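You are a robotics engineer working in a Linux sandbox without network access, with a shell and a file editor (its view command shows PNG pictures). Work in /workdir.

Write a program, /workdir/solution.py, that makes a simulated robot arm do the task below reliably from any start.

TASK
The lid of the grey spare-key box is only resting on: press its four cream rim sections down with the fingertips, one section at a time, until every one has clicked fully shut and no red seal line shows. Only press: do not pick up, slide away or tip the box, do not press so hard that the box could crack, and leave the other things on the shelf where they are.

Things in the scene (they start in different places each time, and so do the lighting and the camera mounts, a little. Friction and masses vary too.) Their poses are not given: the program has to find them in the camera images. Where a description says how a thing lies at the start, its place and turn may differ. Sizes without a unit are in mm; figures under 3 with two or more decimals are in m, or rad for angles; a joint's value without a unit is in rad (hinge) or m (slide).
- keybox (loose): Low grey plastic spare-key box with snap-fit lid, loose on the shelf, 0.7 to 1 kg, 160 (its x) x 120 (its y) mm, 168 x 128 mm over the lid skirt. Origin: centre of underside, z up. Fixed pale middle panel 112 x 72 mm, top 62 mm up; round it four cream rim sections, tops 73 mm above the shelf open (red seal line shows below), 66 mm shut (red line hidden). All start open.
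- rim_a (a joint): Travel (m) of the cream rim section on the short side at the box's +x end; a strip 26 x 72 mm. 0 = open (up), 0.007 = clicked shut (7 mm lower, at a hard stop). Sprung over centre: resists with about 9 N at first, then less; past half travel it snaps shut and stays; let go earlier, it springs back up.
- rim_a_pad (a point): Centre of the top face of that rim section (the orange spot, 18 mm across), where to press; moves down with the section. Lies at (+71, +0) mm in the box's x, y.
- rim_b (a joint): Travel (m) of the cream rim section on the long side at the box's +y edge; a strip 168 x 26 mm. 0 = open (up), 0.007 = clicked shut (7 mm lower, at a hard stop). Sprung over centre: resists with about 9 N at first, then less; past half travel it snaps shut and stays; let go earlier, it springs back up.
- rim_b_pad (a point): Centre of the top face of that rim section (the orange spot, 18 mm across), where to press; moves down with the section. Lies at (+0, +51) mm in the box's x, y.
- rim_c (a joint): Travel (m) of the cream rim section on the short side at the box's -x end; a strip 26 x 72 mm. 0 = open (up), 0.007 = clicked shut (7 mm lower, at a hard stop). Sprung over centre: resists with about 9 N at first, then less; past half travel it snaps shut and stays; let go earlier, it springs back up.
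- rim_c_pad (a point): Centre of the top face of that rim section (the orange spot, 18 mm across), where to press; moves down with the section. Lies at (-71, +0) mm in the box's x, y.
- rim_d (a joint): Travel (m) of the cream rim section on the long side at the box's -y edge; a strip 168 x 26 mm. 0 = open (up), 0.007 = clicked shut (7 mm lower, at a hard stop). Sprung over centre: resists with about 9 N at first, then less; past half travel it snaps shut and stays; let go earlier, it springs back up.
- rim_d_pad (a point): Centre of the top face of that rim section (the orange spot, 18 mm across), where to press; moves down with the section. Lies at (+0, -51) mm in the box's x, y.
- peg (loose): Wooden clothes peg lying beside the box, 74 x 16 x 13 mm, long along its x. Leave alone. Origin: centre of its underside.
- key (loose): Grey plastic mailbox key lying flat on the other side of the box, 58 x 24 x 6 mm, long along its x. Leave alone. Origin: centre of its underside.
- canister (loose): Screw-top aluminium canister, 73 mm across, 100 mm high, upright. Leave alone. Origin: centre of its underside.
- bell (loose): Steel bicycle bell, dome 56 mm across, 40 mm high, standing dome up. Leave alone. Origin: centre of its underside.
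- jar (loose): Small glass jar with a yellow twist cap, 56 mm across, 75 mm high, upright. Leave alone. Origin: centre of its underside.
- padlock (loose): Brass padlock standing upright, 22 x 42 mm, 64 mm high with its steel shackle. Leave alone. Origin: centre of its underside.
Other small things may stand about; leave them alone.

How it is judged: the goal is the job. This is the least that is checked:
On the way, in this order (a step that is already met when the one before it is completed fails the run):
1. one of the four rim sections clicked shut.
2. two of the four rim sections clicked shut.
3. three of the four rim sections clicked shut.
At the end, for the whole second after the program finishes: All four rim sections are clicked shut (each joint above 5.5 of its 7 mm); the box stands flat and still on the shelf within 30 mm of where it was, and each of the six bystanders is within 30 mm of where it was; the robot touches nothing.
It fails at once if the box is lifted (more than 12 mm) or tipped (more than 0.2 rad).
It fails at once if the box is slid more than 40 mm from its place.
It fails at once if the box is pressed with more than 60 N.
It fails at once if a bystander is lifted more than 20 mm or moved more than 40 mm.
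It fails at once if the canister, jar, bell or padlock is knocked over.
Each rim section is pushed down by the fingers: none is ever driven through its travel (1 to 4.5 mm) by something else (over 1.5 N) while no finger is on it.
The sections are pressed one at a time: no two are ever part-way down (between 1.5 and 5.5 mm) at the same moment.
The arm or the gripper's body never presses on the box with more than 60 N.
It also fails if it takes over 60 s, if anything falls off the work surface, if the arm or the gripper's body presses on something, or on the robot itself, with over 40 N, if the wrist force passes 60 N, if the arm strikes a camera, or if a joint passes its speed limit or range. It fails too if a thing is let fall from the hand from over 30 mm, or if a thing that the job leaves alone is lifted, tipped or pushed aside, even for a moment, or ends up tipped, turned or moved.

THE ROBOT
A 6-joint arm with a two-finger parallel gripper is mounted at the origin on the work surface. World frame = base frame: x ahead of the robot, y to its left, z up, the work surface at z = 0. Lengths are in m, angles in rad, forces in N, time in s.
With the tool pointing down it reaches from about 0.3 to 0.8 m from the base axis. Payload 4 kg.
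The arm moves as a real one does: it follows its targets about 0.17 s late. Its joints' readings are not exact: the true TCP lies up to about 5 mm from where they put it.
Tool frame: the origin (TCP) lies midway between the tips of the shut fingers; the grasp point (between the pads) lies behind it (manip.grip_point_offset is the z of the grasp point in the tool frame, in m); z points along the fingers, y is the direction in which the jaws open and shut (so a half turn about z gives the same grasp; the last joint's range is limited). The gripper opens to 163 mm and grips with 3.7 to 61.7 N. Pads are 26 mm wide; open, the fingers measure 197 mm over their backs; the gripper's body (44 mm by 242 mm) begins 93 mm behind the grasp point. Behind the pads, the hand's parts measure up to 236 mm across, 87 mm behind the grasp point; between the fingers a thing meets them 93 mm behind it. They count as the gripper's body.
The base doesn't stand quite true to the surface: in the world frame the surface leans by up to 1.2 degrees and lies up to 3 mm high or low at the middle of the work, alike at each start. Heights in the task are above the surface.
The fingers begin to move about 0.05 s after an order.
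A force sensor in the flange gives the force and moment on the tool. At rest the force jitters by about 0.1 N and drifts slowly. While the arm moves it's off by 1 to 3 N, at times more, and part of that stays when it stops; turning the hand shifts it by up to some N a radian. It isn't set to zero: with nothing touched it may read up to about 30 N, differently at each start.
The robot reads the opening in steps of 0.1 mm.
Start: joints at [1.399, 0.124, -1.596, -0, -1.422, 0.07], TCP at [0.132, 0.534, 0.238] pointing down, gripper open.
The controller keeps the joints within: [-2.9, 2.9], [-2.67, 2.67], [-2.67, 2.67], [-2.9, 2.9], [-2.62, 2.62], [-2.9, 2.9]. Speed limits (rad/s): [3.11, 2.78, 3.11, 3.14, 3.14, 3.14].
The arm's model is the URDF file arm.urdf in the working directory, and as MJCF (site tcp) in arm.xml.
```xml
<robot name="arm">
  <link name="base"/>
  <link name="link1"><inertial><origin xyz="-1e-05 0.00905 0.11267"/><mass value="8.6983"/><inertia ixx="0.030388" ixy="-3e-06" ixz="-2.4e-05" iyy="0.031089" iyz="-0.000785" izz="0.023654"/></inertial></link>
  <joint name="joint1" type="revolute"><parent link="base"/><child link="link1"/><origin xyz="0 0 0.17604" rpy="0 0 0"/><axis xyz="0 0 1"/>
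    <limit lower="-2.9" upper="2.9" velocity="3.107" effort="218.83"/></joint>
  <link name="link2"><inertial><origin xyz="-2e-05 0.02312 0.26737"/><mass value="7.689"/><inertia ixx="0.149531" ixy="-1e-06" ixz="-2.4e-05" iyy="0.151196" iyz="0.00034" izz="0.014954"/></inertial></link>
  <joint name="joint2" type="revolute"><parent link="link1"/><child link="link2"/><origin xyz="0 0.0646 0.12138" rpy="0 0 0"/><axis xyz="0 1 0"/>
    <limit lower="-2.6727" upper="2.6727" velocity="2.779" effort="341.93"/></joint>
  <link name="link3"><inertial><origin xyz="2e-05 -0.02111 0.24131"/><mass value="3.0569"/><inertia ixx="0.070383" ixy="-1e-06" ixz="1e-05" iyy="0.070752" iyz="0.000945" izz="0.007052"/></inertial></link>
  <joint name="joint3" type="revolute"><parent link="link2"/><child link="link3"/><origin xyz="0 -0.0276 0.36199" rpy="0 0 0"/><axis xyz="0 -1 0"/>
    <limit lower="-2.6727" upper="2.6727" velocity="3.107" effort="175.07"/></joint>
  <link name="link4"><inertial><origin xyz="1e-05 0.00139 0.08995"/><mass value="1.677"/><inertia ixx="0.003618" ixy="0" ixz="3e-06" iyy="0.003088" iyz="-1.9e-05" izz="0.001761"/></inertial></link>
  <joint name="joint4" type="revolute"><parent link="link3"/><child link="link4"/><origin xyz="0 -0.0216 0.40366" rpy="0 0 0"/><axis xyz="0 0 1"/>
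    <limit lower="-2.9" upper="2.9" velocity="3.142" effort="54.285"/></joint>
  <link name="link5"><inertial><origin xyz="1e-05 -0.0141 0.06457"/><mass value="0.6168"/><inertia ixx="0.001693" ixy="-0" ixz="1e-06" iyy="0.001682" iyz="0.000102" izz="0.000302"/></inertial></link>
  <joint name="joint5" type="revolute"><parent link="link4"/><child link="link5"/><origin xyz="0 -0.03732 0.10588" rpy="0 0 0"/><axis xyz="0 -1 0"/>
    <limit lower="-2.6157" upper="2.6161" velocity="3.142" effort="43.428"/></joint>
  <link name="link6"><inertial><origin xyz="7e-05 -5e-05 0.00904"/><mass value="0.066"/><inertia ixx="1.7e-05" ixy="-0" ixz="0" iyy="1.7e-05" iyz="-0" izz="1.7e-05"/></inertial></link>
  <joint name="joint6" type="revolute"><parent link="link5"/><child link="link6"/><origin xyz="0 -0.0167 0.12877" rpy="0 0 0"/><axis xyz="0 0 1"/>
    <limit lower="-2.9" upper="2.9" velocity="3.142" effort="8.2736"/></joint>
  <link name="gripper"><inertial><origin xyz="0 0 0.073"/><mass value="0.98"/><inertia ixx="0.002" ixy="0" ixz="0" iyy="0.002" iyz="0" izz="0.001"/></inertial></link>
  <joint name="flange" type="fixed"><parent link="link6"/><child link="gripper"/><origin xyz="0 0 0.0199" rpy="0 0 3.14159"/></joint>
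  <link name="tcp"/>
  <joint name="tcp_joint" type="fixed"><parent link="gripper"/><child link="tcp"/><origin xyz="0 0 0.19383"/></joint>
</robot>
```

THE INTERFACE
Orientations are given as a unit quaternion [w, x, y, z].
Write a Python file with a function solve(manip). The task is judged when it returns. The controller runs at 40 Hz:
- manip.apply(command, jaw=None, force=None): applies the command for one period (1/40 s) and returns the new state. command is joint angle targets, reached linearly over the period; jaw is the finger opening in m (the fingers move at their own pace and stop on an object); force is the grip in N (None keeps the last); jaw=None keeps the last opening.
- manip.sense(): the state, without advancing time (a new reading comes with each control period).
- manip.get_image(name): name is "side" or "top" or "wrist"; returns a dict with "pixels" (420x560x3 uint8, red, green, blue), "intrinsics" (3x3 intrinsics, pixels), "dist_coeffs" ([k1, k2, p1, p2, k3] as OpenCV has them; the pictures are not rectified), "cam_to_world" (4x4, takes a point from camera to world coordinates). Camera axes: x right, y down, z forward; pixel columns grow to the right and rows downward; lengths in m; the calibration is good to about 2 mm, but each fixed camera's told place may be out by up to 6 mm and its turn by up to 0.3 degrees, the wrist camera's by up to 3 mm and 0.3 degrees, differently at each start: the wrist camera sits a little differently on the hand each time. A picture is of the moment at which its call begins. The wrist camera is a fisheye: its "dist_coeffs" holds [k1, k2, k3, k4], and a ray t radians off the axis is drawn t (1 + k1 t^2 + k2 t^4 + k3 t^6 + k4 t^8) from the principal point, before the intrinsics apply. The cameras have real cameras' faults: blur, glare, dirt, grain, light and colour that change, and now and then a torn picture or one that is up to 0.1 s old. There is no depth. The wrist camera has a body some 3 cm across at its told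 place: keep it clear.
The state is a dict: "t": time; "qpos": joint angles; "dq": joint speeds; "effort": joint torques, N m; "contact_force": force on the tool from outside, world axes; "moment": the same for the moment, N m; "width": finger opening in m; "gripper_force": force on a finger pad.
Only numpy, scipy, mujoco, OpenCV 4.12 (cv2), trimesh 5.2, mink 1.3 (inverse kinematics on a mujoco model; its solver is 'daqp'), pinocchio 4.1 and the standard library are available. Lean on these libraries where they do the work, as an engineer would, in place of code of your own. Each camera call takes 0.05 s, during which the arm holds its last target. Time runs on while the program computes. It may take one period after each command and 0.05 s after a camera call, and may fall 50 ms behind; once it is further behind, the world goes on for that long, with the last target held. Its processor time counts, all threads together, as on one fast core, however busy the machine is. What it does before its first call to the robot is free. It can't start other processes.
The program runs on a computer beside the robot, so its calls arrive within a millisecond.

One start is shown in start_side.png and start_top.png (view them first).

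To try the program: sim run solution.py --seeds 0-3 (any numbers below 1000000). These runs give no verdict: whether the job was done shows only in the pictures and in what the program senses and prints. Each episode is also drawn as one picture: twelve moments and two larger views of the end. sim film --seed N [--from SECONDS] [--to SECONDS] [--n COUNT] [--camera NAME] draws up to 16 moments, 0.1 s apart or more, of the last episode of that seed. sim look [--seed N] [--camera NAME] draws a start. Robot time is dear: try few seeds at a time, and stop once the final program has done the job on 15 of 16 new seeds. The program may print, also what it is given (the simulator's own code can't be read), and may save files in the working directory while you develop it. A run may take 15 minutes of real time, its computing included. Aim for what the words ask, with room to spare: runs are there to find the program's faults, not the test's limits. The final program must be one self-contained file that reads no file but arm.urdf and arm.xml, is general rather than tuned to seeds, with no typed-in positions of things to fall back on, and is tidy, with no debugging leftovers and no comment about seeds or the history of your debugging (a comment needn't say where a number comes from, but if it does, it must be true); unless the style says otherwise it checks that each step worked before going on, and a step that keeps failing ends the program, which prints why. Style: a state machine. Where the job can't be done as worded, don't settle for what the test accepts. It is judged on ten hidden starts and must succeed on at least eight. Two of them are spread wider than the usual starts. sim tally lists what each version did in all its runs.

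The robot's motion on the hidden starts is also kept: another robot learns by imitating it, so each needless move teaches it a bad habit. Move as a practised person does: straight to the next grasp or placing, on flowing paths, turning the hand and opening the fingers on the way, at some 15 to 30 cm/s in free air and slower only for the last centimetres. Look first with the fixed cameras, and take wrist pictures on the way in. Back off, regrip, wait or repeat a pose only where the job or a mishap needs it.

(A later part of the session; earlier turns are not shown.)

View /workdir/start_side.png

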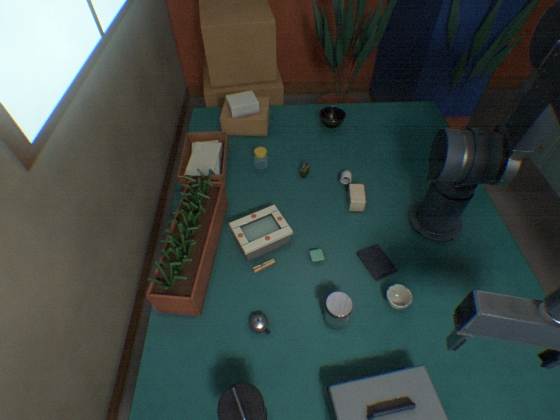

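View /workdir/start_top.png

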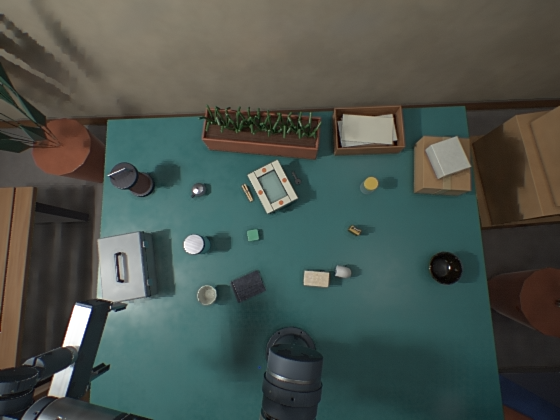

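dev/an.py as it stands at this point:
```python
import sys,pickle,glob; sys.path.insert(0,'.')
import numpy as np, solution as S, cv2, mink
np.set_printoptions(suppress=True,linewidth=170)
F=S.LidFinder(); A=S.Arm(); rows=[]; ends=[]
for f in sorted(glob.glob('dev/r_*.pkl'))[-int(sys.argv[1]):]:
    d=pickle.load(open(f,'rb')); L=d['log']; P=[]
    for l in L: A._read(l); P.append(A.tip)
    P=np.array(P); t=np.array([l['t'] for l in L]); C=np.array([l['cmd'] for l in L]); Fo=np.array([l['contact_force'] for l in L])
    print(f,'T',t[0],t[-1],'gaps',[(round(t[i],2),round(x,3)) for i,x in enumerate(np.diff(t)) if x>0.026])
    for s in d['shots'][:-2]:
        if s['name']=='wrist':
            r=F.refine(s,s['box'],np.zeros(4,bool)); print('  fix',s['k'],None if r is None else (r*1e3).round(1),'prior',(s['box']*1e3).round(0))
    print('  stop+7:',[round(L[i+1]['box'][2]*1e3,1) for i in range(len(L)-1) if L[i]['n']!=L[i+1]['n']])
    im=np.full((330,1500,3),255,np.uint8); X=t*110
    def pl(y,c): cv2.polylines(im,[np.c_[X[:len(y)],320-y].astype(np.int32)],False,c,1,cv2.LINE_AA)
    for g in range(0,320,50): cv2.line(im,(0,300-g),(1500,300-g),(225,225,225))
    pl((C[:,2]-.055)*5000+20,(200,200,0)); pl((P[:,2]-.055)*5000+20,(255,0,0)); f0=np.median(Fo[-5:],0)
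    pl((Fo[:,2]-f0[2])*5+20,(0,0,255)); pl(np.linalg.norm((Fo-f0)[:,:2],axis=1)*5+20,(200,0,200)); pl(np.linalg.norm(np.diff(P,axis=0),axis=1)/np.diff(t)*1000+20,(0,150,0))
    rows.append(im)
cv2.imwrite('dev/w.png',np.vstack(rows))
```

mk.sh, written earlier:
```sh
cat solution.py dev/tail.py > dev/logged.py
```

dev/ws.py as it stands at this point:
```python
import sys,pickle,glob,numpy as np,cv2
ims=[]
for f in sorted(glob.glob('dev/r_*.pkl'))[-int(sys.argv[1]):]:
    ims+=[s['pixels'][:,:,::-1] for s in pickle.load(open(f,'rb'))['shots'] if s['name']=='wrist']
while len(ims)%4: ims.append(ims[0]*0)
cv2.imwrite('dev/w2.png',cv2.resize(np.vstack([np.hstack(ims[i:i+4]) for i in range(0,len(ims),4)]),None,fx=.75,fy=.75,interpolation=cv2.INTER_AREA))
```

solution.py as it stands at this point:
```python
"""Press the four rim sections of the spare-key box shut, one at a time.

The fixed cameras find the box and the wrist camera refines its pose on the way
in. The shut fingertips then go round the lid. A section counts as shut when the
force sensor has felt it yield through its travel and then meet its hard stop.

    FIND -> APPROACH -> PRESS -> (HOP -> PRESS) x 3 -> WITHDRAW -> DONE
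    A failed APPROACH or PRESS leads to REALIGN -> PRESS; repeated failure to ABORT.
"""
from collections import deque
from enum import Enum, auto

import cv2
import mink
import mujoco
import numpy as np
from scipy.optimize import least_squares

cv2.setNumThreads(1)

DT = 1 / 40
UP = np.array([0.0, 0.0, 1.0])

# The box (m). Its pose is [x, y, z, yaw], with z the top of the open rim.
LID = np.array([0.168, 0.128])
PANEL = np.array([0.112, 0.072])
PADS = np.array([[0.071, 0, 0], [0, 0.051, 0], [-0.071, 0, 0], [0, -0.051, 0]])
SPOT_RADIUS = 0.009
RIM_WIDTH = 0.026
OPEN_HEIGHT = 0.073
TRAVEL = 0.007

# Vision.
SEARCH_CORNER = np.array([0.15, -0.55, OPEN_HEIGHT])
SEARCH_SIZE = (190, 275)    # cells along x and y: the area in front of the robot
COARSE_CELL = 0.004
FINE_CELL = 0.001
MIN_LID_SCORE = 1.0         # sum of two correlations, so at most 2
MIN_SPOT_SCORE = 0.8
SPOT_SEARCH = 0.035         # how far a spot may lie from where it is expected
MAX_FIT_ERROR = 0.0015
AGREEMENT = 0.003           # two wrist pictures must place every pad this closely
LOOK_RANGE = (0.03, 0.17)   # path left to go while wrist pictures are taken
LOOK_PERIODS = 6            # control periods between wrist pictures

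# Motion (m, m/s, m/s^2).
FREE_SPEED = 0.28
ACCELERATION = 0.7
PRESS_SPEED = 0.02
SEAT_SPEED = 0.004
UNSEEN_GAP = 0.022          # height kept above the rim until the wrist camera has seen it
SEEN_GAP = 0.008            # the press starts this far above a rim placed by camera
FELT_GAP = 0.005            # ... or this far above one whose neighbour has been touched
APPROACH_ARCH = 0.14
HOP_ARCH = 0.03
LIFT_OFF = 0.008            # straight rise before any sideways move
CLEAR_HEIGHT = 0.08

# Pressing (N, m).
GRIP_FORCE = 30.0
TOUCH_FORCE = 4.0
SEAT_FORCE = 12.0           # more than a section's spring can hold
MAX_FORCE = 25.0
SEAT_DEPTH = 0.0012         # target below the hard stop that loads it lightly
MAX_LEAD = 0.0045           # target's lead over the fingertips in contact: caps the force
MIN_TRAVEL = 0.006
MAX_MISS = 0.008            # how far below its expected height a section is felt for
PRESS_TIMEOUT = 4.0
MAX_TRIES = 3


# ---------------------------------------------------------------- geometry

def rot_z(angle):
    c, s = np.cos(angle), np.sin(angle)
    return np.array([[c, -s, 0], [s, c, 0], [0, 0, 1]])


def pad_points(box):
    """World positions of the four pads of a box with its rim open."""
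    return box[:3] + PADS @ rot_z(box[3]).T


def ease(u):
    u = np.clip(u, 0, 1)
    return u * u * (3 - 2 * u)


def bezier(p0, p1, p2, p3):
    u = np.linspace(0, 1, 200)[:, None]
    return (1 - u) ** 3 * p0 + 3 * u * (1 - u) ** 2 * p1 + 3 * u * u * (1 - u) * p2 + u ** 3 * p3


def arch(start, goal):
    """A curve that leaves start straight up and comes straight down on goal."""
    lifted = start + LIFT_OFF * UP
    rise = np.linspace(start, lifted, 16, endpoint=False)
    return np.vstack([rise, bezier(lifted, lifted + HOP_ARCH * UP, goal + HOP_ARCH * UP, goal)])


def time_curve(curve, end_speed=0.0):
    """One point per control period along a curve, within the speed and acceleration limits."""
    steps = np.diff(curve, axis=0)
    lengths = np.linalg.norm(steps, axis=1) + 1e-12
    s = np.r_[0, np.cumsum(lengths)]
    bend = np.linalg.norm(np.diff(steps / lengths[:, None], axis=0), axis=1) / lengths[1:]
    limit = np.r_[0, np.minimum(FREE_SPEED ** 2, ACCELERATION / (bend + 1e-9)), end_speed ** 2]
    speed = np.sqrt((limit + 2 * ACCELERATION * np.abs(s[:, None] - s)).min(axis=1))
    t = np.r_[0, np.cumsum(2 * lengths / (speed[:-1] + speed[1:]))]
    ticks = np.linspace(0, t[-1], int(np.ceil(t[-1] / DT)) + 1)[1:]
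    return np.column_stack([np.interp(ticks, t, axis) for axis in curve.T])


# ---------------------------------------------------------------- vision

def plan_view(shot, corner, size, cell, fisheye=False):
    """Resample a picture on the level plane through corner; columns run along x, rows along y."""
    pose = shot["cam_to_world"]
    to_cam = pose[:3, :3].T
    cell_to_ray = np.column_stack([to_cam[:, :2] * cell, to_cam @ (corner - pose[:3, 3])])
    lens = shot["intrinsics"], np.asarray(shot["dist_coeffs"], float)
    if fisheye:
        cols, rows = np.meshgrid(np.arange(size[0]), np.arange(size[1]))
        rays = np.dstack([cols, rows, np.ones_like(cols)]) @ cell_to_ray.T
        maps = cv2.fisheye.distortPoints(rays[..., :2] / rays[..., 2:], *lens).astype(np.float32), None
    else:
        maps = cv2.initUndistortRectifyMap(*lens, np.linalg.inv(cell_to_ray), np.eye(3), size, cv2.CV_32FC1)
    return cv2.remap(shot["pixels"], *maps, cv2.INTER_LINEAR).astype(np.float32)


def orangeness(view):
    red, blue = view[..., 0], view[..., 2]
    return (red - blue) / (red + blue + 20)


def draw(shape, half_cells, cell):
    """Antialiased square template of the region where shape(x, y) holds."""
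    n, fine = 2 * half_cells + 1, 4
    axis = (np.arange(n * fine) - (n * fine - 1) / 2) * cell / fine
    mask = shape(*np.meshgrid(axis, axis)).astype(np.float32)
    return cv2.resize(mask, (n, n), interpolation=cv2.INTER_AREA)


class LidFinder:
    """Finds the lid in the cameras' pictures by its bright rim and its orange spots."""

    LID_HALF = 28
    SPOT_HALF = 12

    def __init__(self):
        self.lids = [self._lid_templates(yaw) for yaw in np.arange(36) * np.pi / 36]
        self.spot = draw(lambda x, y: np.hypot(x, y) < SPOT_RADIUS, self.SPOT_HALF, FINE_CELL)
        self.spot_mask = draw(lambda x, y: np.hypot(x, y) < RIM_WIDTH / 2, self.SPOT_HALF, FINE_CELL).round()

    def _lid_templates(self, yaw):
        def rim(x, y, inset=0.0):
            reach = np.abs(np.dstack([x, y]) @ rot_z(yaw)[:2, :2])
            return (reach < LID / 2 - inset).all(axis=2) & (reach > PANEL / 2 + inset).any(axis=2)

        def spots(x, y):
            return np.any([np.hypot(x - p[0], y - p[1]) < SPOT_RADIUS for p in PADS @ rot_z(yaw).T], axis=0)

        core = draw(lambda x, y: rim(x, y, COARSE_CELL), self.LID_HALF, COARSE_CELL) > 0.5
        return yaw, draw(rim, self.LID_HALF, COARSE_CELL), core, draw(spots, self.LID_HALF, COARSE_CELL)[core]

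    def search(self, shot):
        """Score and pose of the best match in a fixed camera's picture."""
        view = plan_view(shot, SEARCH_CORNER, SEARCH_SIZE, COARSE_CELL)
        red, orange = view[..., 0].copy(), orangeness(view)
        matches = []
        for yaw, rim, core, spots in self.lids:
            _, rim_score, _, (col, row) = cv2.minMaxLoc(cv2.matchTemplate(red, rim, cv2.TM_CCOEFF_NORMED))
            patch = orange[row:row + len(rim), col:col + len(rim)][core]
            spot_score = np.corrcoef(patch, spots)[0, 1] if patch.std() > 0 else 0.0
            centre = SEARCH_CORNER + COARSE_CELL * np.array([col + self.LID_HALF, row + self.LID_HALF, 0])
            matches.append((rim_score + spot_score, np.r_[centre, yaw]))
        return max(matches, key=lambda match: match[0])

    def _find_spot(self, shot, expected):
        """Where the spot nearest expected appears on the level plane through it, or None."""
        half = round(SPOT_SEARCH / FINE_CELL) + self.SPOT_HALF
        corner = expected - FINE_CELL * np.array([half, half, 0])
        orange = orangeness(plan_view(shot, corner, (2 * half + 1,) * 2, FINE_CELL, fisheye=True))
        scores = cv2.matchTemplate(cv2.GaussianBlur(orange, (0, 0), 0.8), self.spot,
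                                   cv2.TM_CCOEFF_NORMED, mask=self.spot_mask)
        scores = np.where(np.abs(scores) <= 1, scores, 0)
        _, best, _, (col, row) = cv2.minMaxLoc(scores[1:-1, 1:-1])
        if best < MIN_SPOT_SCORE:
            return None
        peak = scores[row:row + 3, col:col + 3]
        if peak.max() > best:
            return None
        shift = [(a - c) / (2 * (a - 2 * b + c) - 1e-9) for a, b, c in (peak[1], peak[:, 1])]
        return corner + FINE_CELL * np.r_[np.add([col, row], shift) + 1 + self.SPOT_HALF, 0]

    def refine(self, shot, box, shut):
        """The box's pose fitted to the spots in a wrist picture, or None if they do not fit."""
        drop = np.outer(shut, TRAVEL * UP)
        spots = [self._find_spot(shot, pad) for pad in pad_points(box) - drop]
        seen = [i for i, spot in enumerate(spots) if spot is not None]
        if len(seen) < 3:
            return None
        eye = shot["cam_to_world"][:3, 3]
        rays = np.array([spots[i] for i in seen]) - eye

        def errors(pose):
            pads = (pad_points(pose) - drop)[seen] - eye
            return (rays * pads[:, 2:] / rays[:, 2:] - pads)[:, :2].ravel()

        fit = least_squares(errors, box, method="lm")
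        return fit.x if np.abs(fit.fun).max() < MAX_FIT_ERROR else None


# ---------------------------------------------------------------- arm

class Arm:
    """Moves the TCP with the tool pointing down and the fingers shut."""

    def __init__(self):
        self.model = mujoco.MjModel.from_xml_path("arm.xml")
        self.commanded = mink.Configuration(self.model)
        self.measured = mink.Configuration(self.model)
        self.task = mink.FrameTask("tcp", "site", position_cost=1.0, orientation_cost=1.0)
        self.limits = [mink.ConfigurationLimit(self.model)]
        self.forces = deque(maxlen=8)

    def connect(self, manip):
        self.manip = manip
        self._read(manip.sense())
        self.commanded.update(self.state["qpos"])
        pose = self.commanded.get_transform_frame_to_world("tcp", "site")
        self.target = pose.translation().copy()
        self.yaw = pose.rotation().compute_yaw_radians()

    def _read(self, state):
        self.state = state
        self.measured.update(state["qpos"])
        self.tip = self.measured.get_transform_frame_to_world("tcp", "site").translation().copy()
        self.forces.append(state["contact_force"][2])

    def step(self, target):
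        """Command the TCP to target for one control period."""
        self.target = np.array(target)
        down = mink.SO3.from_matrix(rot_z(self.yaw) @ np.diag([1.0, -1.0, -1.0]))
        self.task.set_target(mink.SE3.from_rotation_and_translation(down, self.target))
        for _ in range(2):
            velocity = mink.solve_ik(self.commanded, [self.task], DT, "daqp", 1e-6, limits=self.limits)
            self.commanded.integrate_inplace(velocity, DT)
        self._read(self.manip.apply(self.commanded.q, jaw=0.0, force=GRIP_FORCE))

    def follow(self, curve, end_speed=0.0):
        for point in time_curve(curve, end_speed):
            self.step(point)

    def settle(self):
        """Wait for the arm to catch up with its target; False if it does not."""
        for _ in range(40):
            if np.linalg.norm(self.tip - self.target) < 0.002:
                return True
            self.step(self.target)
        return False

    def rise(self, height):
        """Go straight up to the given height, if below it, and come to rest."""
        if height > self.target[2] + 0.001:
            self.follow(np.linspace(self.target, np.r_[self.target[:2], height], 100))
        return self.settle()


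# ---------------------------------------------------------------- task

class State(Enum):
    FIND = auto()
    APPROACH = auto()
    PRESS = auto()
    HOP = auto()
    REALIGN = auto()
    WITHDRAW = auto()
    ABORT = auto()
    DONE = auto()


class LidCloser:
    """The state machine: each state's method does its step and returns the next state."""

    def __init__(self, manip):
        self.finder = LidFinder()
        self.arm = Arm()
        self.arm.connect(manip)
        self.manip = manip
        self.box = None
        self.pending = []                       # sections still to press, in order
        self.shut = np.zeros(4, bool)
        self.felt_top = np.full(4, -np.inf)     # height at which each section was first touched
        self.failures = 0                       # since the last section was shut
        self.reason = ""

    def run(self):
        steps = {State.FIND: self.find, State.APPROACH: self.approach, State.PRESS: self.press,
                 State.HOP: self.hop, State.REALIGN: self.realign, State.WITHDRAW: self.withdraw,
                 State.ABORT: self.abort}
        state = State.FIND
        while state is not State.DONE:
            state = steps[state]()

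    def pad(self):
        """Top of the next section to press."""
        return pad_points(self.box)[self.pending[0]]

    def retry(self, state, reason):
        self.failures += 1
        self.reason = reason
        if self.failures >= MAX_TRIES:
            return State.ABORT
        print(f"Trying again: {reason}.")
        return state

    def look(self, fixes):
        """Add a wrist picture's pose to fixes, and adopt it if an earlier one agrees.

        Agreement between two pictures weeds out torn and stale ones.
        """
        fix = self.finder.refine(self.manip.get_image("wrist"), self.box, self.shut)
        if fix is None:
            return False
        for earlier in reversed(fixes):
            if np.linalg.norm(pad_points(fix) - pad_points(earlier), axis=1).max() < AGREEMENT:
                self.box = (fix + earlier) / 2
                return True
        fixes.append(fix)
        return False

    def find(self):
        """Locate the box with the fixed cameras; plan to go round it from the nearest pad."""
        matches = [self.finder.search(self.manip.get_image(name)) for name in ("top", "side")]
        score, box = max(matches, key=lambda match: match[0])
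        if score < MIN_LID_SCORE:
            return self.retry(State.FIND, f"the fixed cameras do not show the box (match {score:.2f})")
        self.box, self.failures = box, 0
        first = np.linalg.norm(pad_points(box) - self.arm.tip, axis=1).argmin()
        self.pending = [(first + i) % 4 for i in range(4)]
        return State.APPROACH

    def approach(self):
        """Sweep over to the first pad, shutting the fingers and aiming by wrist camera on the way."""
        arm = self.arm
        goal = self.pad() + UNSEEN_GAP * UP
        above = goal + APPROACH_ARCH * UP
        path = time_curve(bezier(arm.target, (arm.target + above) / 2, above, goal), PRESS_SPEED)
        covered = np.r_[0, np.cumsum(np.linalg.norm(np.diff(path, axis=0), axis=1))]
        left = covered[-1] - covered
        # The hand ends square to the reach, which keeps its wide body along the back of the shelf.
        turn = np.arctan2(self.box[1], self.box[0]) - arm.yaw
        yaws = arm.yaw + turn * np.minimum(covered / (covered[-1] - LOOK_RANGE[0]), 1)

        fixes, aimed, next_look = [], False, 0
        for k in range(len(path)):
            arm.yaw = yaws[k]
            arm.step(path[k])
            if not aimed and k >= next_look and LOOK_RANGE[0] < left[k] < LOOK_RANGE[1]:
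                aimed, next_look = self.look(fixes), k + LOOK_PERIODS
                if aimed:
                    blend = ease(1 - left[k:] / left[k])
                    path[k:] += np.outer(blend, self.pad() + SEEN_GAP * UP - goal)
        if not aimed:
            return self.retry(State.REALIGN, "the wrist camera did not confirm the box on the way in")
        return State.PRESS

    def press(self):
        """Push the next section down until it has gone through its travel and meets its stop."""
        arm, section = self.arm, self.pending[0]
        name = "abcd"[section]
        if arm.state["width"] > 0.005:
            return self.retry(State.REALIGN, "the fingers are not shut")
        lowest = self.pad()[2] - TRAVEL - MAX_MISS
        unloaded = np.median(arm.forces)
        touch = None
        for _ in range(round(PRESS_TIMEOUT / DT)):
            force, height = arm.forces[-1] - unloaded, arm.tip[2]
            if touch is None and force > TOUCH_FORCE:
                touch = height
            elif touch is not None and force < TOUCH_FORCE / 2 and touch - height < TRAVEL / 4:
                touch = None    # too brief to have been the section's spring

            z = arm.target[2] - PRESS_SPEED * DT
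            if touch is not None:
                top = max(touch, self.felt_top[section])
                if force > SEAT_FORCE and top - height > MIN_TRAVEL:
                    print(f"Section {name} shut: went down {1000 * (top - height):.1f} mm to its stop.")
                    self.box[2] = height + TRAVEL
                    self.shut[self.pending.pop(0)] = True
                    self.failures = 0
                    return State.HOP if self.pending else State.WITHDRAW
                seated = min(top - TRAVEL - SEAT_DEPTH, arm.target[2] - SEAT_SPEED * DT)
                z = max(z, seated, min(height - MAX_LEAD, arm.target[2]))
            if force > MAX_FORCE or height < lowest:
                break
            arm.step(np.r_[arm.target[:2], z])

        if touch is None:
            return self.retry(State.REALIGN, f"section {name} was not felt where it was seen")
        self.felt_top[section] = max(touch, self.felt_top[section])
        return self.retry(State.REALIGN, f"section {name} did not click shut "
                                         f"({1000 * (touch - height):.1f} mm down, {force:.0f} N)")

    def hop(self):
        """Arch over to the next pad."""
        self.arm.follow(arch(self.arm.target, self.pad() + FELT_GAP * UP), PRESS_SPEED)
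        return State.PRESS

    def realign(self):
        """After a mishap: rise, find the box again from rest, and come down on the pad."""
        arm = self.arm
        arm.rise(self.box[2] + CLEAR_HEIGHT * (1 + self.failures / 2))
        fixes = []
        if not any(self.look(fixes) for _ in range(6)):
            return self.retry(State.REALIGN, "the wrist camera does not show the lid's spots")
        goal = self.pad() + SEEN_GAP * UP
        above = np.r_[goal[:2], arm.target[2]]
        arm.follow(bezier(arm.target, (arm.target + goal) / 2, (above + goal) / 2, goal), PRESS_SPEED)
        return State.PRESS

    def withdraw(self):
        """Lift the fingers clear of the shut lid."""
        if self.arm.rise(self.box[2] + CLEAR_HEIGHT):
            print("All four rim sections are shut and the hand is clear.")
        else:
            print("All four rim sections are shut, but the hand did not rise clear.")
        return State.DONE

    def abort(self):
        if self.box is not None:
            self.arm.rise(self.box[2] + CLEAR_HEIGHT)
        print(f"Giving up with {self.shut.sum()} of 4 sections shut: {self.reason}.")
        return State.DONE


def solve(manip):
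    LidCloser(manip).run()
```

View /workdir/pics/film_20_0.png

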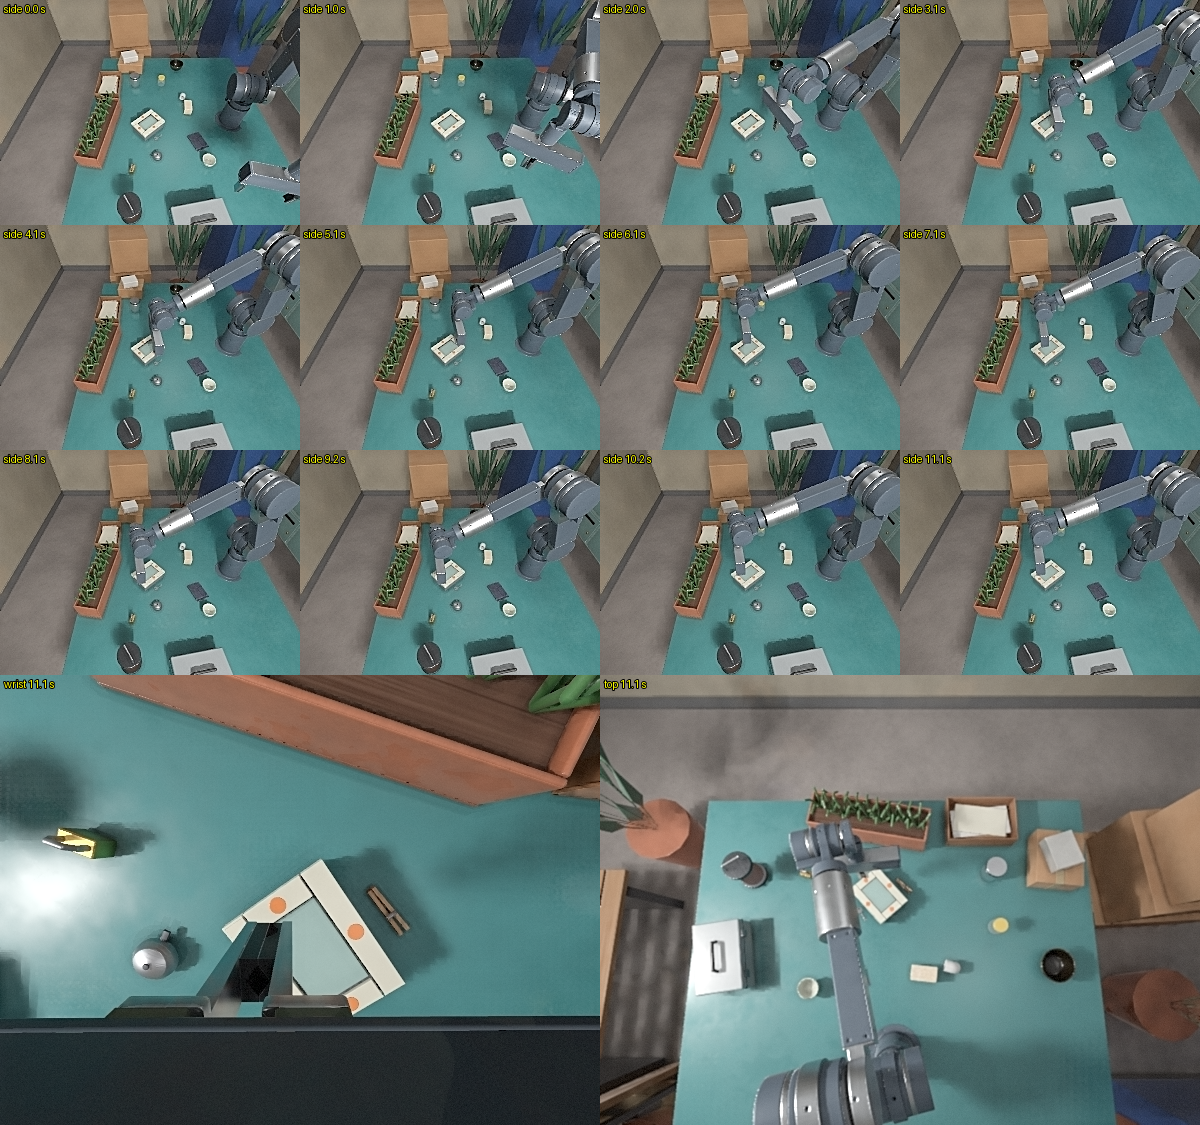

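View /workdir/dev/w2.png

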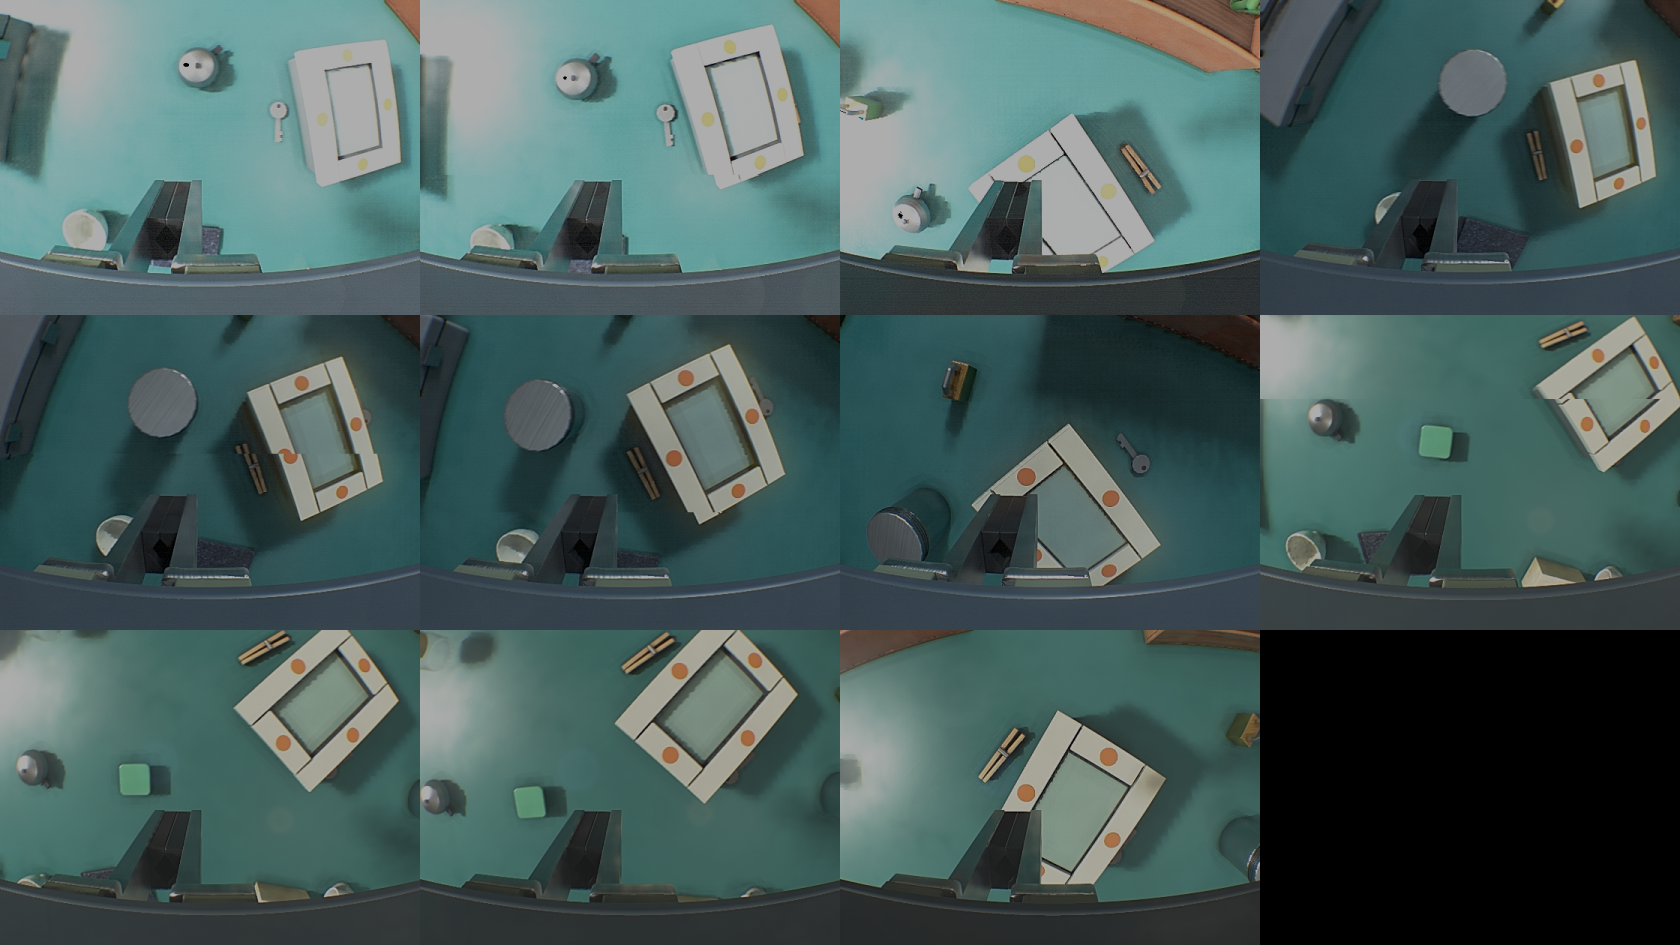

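```bash
cd /workdir; python3 - <<'E'
s=open('solution.py').read()
def rep(a,b):
    global s
    assert s.count(a)==1,a
    s=s.replace(a,b)
def between(a,b,new):
    global s
    i=s.index(a); j=s.index(b,i); s=s[:i]+new+s[j:]
rep("force sensor has felt it yield through its travel and then meet its hard stop.","force sensor has felt it resist, click, and meet its hard stop a full travel down.")
rep("from collections import deque\n","from collections import deque\nfrom dataclasses import dataclass\n")
rep("MIN_SPOT_SCORE","FIXED_AGREEMENT = 0.025     # the two fixed cameras are averaged if they agree this closely\nMIN_SPOT_SCORE") if False else None
rep("MIN_SPOT_SCORE = 0.8\n","FIXED_AGREEMENT = 0.025     # the two fixed cameras are averaged if they agree this closely\nMIN_SPOT_SCORE = 0.8\n")
rep("AGREEMENT = 0.003           # two","WRIST_AGREEMENT = 0.003     # two")
rep(".max() < AGREEMENT",".max() < WRIST_AGREEMENT")
rep("LOOK_RANGE = (0.03, 0.17)   #","LOOK_RANGE = (0.015, 0.16)  #")
rep("ACCELERATION = 0.7\n","ACCELERATION = 0.7\nAPPROACH_BRAKING = 0.3      # gentle, to leave time for the wrist pictures\n")
rep("SEAT_SPEED = 0.004\n","SEAT_SPEED = 0.008\n")
between("TOUCH_FORCE = 4.0","MAX_LEAD","""TOUCH_FORCE = 3.0
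CLICK_DROP = 3.0            # fall in force as the section goes over centre
SEAT_FORCE = 7.0            # shows the hard stop; past the click the spring no longer pushes back
MAX_FORCE = 18.0
SEAT_RANGE = 0.001          # the target slows to SEAT_SPEED this far above the hard stop
""")
rep("def time_curve(curve, end_speed=0.0):","def time_curve(curve, end_speed=0.0, braking=ACCELERATION):")
rep("""    speed = np.sqrt((limit + 2 * ACCELERATION * np.abs(s[:, None] - s)).min(axis=1))
""","""    ahead = s - s[:, None]
    speed = np.sqrt((limit + 2 * np.maximum(braking * ahead, -ACCELERATION * ahead)).min(axis=1))
""")
rep("""path = time_curve(bezier(arm.target, (arm.target + above) / 2, above, goal), PRESS_SPEED)""","""curve = bezier(arm.target, (arm.target + above) / 2, above, goal)
        path = time_curve(curve, PRESS_SPEED, APPROACH_BRAKING)""")
rep('''class LidCloser:''','''@dataclass
class Section:
    """What has been felt of one rim section."""
    name: str
    top: float = None       # fingertip height at first touch
    peak: float = 0.0       # greatest force of its spring
    clicked: bool = False
    shut: bool = False

    def feel(self, height, force):
        """Take in one reading of fingertip height and upward force."""
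        if self.top is None:
            if force > TOUCH_FORCE:
                self.top, self.peak = height, force
            return
        depth = self.top - height
        if depth < TRAVEL / 5:
            self.peak = max(self.peak, force)
            if force < TOUCH_FORCE / 2 and not self.clicked:
                self.top = None     # too brief to have been the spring
        elif depth < MIN_TRAVEL:
            self.clicked |= force < self.peak - CLICK_DROP
        else:
            self.shut = self.clicked and force > SEAT_FORCE


class LidCloser:''')
between("        self.pending = []  ","        self.reason = \"\"","""        self.sections = [Section(name) for name in "abcd"]
        self.pending = []   # indices of the sections still to press, in order
        self.failures = 0   # since the last step forward
""")
rep('''        fix = self.finder.refine(self.manip.get_image("wrist"), self.box, self.shut)
''','''        shut = [section.shut for section in self.sections]
        fix = self.finder.refine(self.manip.get_image("wrist"), self.box, shut)
''')
rep('''        score, box = max(matches, key=lambda match: match[0])
''','''        (score, box), (other_score, other) = sorted(matches, key=lambda match: -match[0])
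''')
rep('''        self.box, self.failures = box, 0
''','''        if other_score > MIN_LID_SCORE and np.linalg.norm(other[:2] - box[:2]) < FIXED_AGREEMENT:
            box[:2] = (box[:2] + other[:2]) / 2
        self.box, self.failures = box, 0
''')
between("    def press(self):","    def hop(self)",'''    def press(self):
        """Push the next section down until it has clicked and meets its stop."""
        arm, section = self.arm, self.sections[self.pending[0]]
        if arm.state["width"] > MAX_SHUT_WIDTH:
            return self.retry(State.REALIGN, "the fingers are not shut")
        lowest = self.pad()[2] - TRAVEL - MAX_MISS
        unloaded = np.median(arm.forces)
        for _ in range(round(PRESS_TIMEOUT / DT)):
            height, force = arm.tip[2], arm.forces[-1] - unloaded
            section.feel(height, force)
            if section.shut:
                print(f"Section {section.name} clicked shut, {1000 * (section.top - height):.1f} mm down.")
                self.box[2] = height + TRAVEL
                self.pending.pop(0)
                self.failures = 0
                return State.HOP if self.pending else State.WITHDRAW
            if force > MAX_FORCE or height < lowest:
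                break
            speed = PRESS_SPEED
            if section.top is not None and arm.target[2] < section.top - TRAVEL + SEAT_RANGE:
                speed = SEAT_SPEED
            if force > TOUCH_FORCE and height - arm.target[2] > MAX_LEAD:
                speed = 0.0
            arm.step(arm.target - speed * DT * UP)

        if section.top is None:
            return self.retry(State.REALIGN, f"section {section.name} was not felt where it was seen")
        return self.retry(State.REALIGN, f"section {section.name} did not click shut "
                                         f"({1000 * (section.top - height):.1f} mm down, {force:.0f} N)")

''')
rep("GRIP_FORCE = 30.0\n","GRIP_FORCE = 30.0\nMAX_SHUT_WIDTH = 0.005\n")
between("        arm.rise(self.box[2] + CLEAR_HEIGHT * (1","        above = np.r_",'''        if not arm.rise(self.box[2] + CLEAR_HEIGHT):
            return self.retry(State.REALIGN, "the arm does not follow its target")
        fixes = []
        aimed = any(self.look(fixes) for _ in range(REST_LOOKS))
        if not aimed:
            print("The wrist camera does not show the spots: feeling for the rim where it was last seen.")
        goal = self.pad() + (SEEN_GAP if aimed else UNSEEN_GAP) * UP
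''')
rep("\n# Motion (m","REST_LOOKS = 5              # wrist pictures tried from rest after a mishap\n\n# Motion (m")
rep('''{self.shut.sum()} of 4''','''{sum(s.shut for s in self.sections)} of 4''')
open('solution.py','w').write(s)
E
sh dev/mk.sh; sim run dev/logged.py --seeds 6,9,11,12 | grep -v drawn; python3 dev/an.py 4
```

View /workdir/dev/w.png

```text
seed 6: ran (12.02 s)
  peaks (forces smoothed over 0.04 s; joint_speed as a share of its limit): {'wrist_N': 12.9, 'joint_speed': 0.23}
  printed:
    Section b clicked shut, 7.1 mm down.
    Section c clicked shut, 6.9 mm down.
    Section d clicked shut, 6.8 mm down.
    Section a clicked shut, 6.9 mm down.
    All four rim sections are shut and the hand is clear.
seed 9: ran (11.45 s)
  peaks (forces smoothed over 0.04 s; joint_speed as a share of its limit): {'wrist_N': 16.16, 'joint_speed': 0.21}
  printed:
    Section a clicked shut, 6.8 mm down.
    Section b clicked shut, 7.1 mm down.
    Section c clicked shut, 7.2 mm down.
    Section d clicked shut, 6.9 mm down.
    All four rim sections are shut and the hand is clear.
seed 11: ran (11.77 s)
  peaks (forces smoothed over 0.04 s; joint_speed as a share of its limit): {'wrist_N': 12.06, 'joint_speed': 0.2}
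  printed:
    Section b clicked shut, 6.9 mm down.
    Section c clicked shut, 7.0 mm down.
    Section d clicked shut, 6.9 mm down.
    Section a clicked shut, 7.2 mm down.
    All four rim sections are shut and the hand is clear.
seed 12: ran (11.4 s)
  peaks (forces smoothed over 0.04 s; joint_speed as a share of its limit): {'wrist_N': 13.73, 'joint_speed': 0.24}
  printed:
    Section b clicked shut, 6.8 mm down.
    Section c clicked shut, 7.2 mm down.
    Section d clicked shut, 6.9 mm down.
    Section a clicked shut, 6.7 mm down.
    All four rim sections are shut and the hand is clear.
4 run
dev/r_1799218593084294.pkl T 0.125 10.0 gaps [(np.float64(1.82), np.float64(0.075)), (np.float64(2.02), np.float64(0.075))]
  fix 69 [595.6 188.1  75.9 987.9] prior [594. 190.  73. 960.]
  fix 75 [595.5 188.4  76.7 989.6] prior [594. 190.  73. 960.]
  stop+7: [np.float64(76.7), np.float64(77.1), np.float64(76.2), np.float64(75.8)]
dev/r_1799218593646172.pkl T 0.125 10.375 gaps [(np.float64(2.22), np.float64(0.075)), (np.float64(2.42), np.float64(0.075))]
  fix 85 [ 610.3   44.6   74.7 1348.7] prior [ 608.   48.   73. 1396.]
  fix 91 [ 609.9   45.3   75.1 1350.6] prior [ 608.   48.   73. 1396.]
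  stop+7: [np.float64(77.5), np.float64(77.7), np.float64(76.7), np.float64(76.5)]
dev/r_1799218593831007.pkl T 0.125 10.625 gaps [(np.float64(2.28), np.float64(0.075)), (np.float64(2.48), np.float64(0.075))]
  fix 87 [641.1  47.8  77.4 298.1] prior [638.  52.  73. 349.]
  fix 93 [641.   48.2  77.9 299.9] prior [638.  52.  73. 349.]
  stop+7: [np.float64(76.6), np.float64(77.6), np.float64(76.9), np.float64(76.1)]
dev/r_1799218594006805.pkl T 0.125 10.05 gaps [(np.float64(1.82), np.float64(0.075)), (np.float64(2.02), np.float64(0.075))]
  fix 69 [ 489.9   59.6   77.5 2339.4] prior [ 492.   66.   73. 2356.]
  fix 75 [ 489.8   59.6   78.6 2342. ] prior [ 492.   66.   73. 2356.]
  stop+7: [np.float64(78.3), np.float64(78.6), np.float64(77.9), np.float64(77.5)]
```

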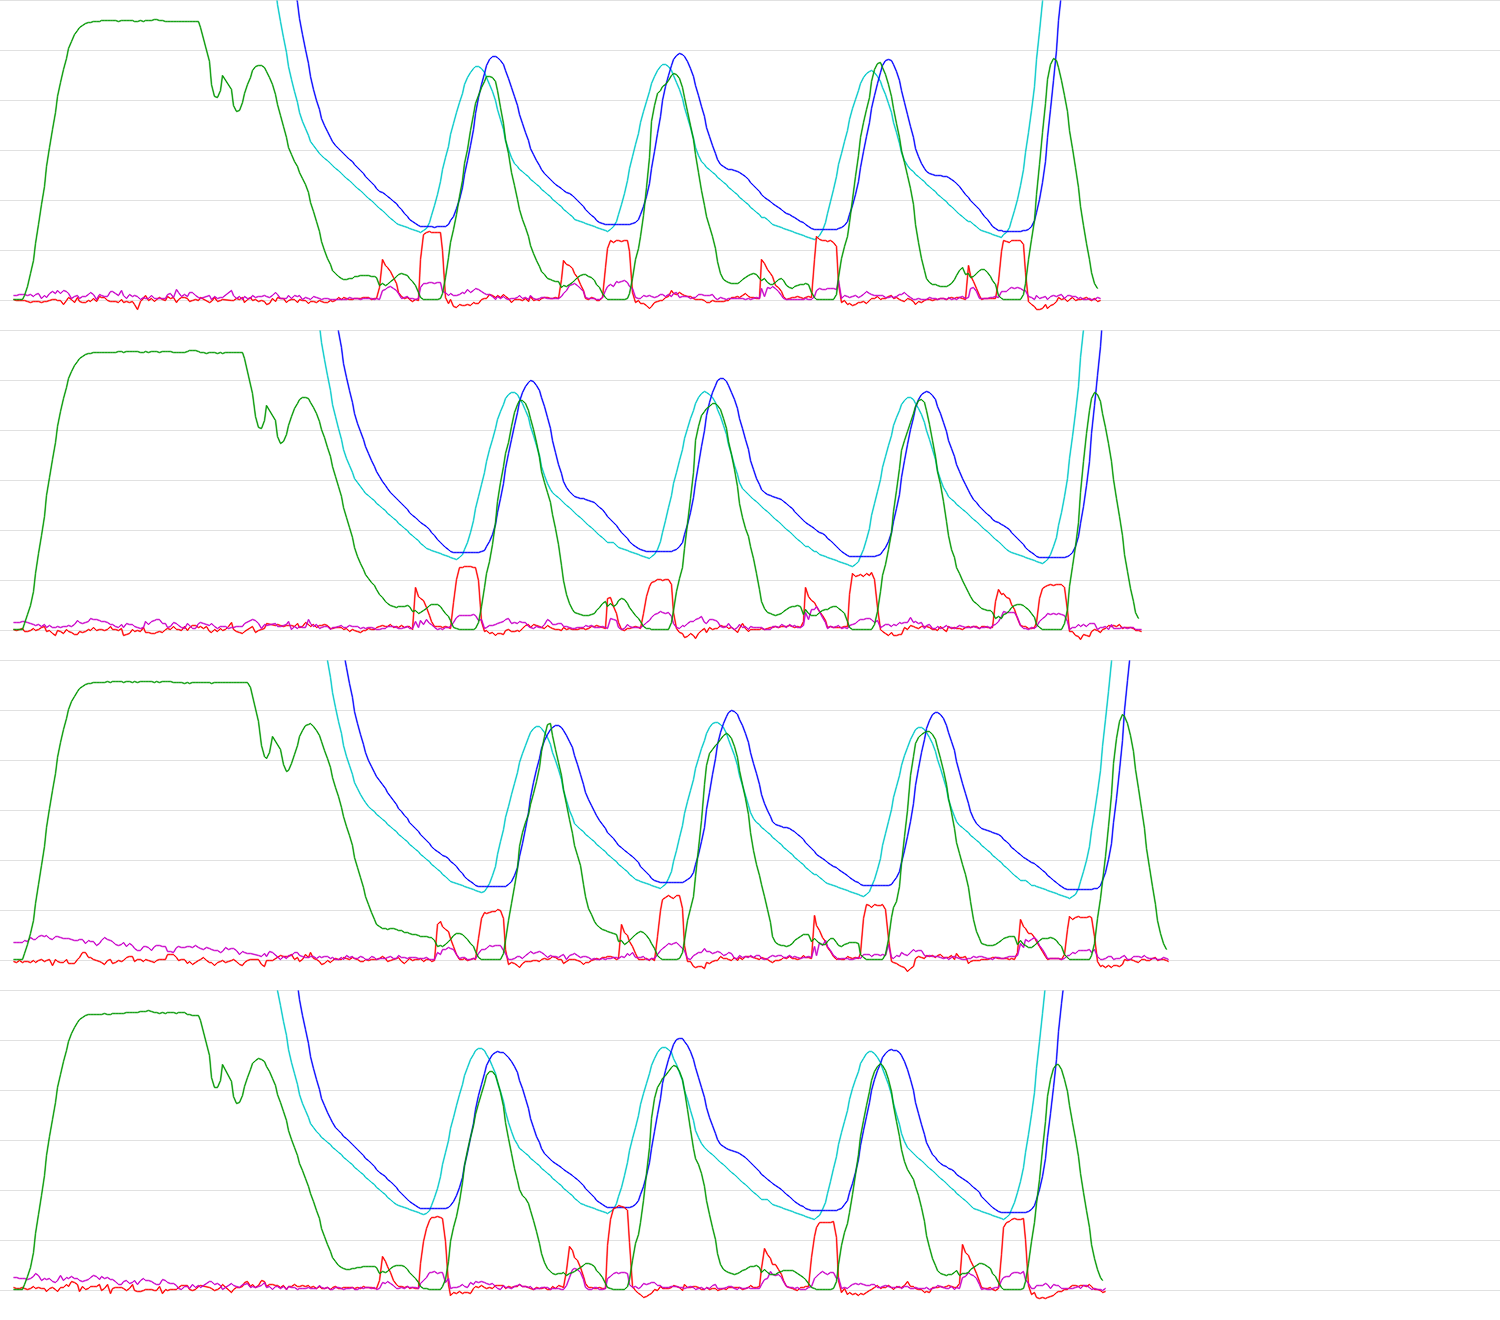

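```bash
cd /workdir; sed -i 's/^MIN_TRAVEL = 0.006/MIN_TRAVEL = 0.0055/' solution.py
python3 - <<'E'
import sys,pickle,glob; sys.path.insert(0,'.')
import numpy as np, solution as S
A=S.Arm()
for f in sorted(glob.glob('dev/r_*.pkl'))[-4:]:
    L=pickle.load(open(f,'rb'))['log']; out={}
    for l in L:
        A._read(l)
        if A.tip[2]<l['box'][2]+0.002:
            e=np.linalg.norm((S.pad_points(l['box'])-A.tip)[:,:2],axis=1); out[int(e.argmin())]=max(out.get(e.argmin(),0),round(float(e.min())*1e3,1))
    print('max lateral offset while at rim height, mm',out)
E
cat solution.py > dev/f1.py; cat >> dev/f1.py <<'E'

class Blind:
    def __init__(s,m): s.m=m; s.sense=m.sense; s.apply=m.apply
    def get_image(s,n):
        r=s.m.get_image(n)
        if n=='wrist': r['pixels']=np.full_like(r['pixels'],180)
        return r
def solve(manip): LidCloser(Blind(manip)).run()
E
cat solution.py > dev/f2.py; cat >> dev/f2.py <<'E'

class Jam:
    def __init__(s,m): s.m=m; s.sense=m.sense; s.get_image=m.get_image; s.done=set()
    def apply(s,q,**k):
        r=s.m.apply(q,**k); c=s.c; n=len(c.pending)
        if n in(3,1) and n not in s.done:
            sec=c.sections[c.pending[0]]
            if (n==3 and c.arm.tip[2]<c.box[2]+0.003 and np.linalg.norm((c.arm.tip-c.pad())[:2])<.01) or (n==1 and sec.clicked):
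                s.done.add(n); r=dict(r,contact_force=r['contact_force']+[0,0,25])
        return r
def solve(manip):
    j=Jam(manip); j.c=LidCloser(j); j.c.run()
E
sim run dev/f1.py --seeds 10; sim run dev/f2.py --seeds 7
```

```text
max lateral offset while at rim height, mm {1: 5.2, 2: 2.6, 3: 3.7, 0: 4.1}
max lateral offset while at rim height, mm {1: 4.1, 2: 2.8, 3: 4.5, 0: 4.1}
max lateral offset while at rim height, mm {1: 4.2, 2: 2.7, 3: 2.3, 0: 3.6}
max lateral offset while at rim height, mm {0: 5.1, 1: 2.9, 2: 3.8, 3: 4.3}
seed 10: ran (14.1 s)
  peaks (forces smoothed over 0.04 s; joint_speed as a share of its limit): {'wrist_N': 12.09, 'joint_speed': 0.22}
  printed:
    Trying again: the wrist camera did not confirm the box on the way in.
    The wrist camera does not show the spots: feeling for the rim where it was last seen.
    Section a clicked shut, 7.2 mm down.
    Section b clicked shut, 6.8 mm down.
    Section c clicked shut, 6.8 mm down.
    Section d clicked shut, 7.0 mm down.
    All four rim sections are shut and the hand is clear.
seed 10 drawn, picture: /workdir/pics/film_25_10.png
1 run
seed 7: ran (15.77 s)
  peaks (forces smoothed over 0.04 s; joint_speed as a share of its limit): {'wrist_N': 13.57, 'joint_speed': 0.21}
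  printed:
    Section c clicked shut, 6.7 mm down.
    Trying again: section d did not click shut (0.0 mm down, 25 N).
    Section d clicked shut, 6.9 mm down.
    Section a clicked shut, 7.0 mm down.
    Trying again: section b did not click shut (2.0 mm down, 28 N).
    Section b clicked shut, 6.9 mm down.
    All four rim sections are shut and the hand is clear.
seed 7 drawn, picture: /workdir/pics/film_26_7.png
1 run
```

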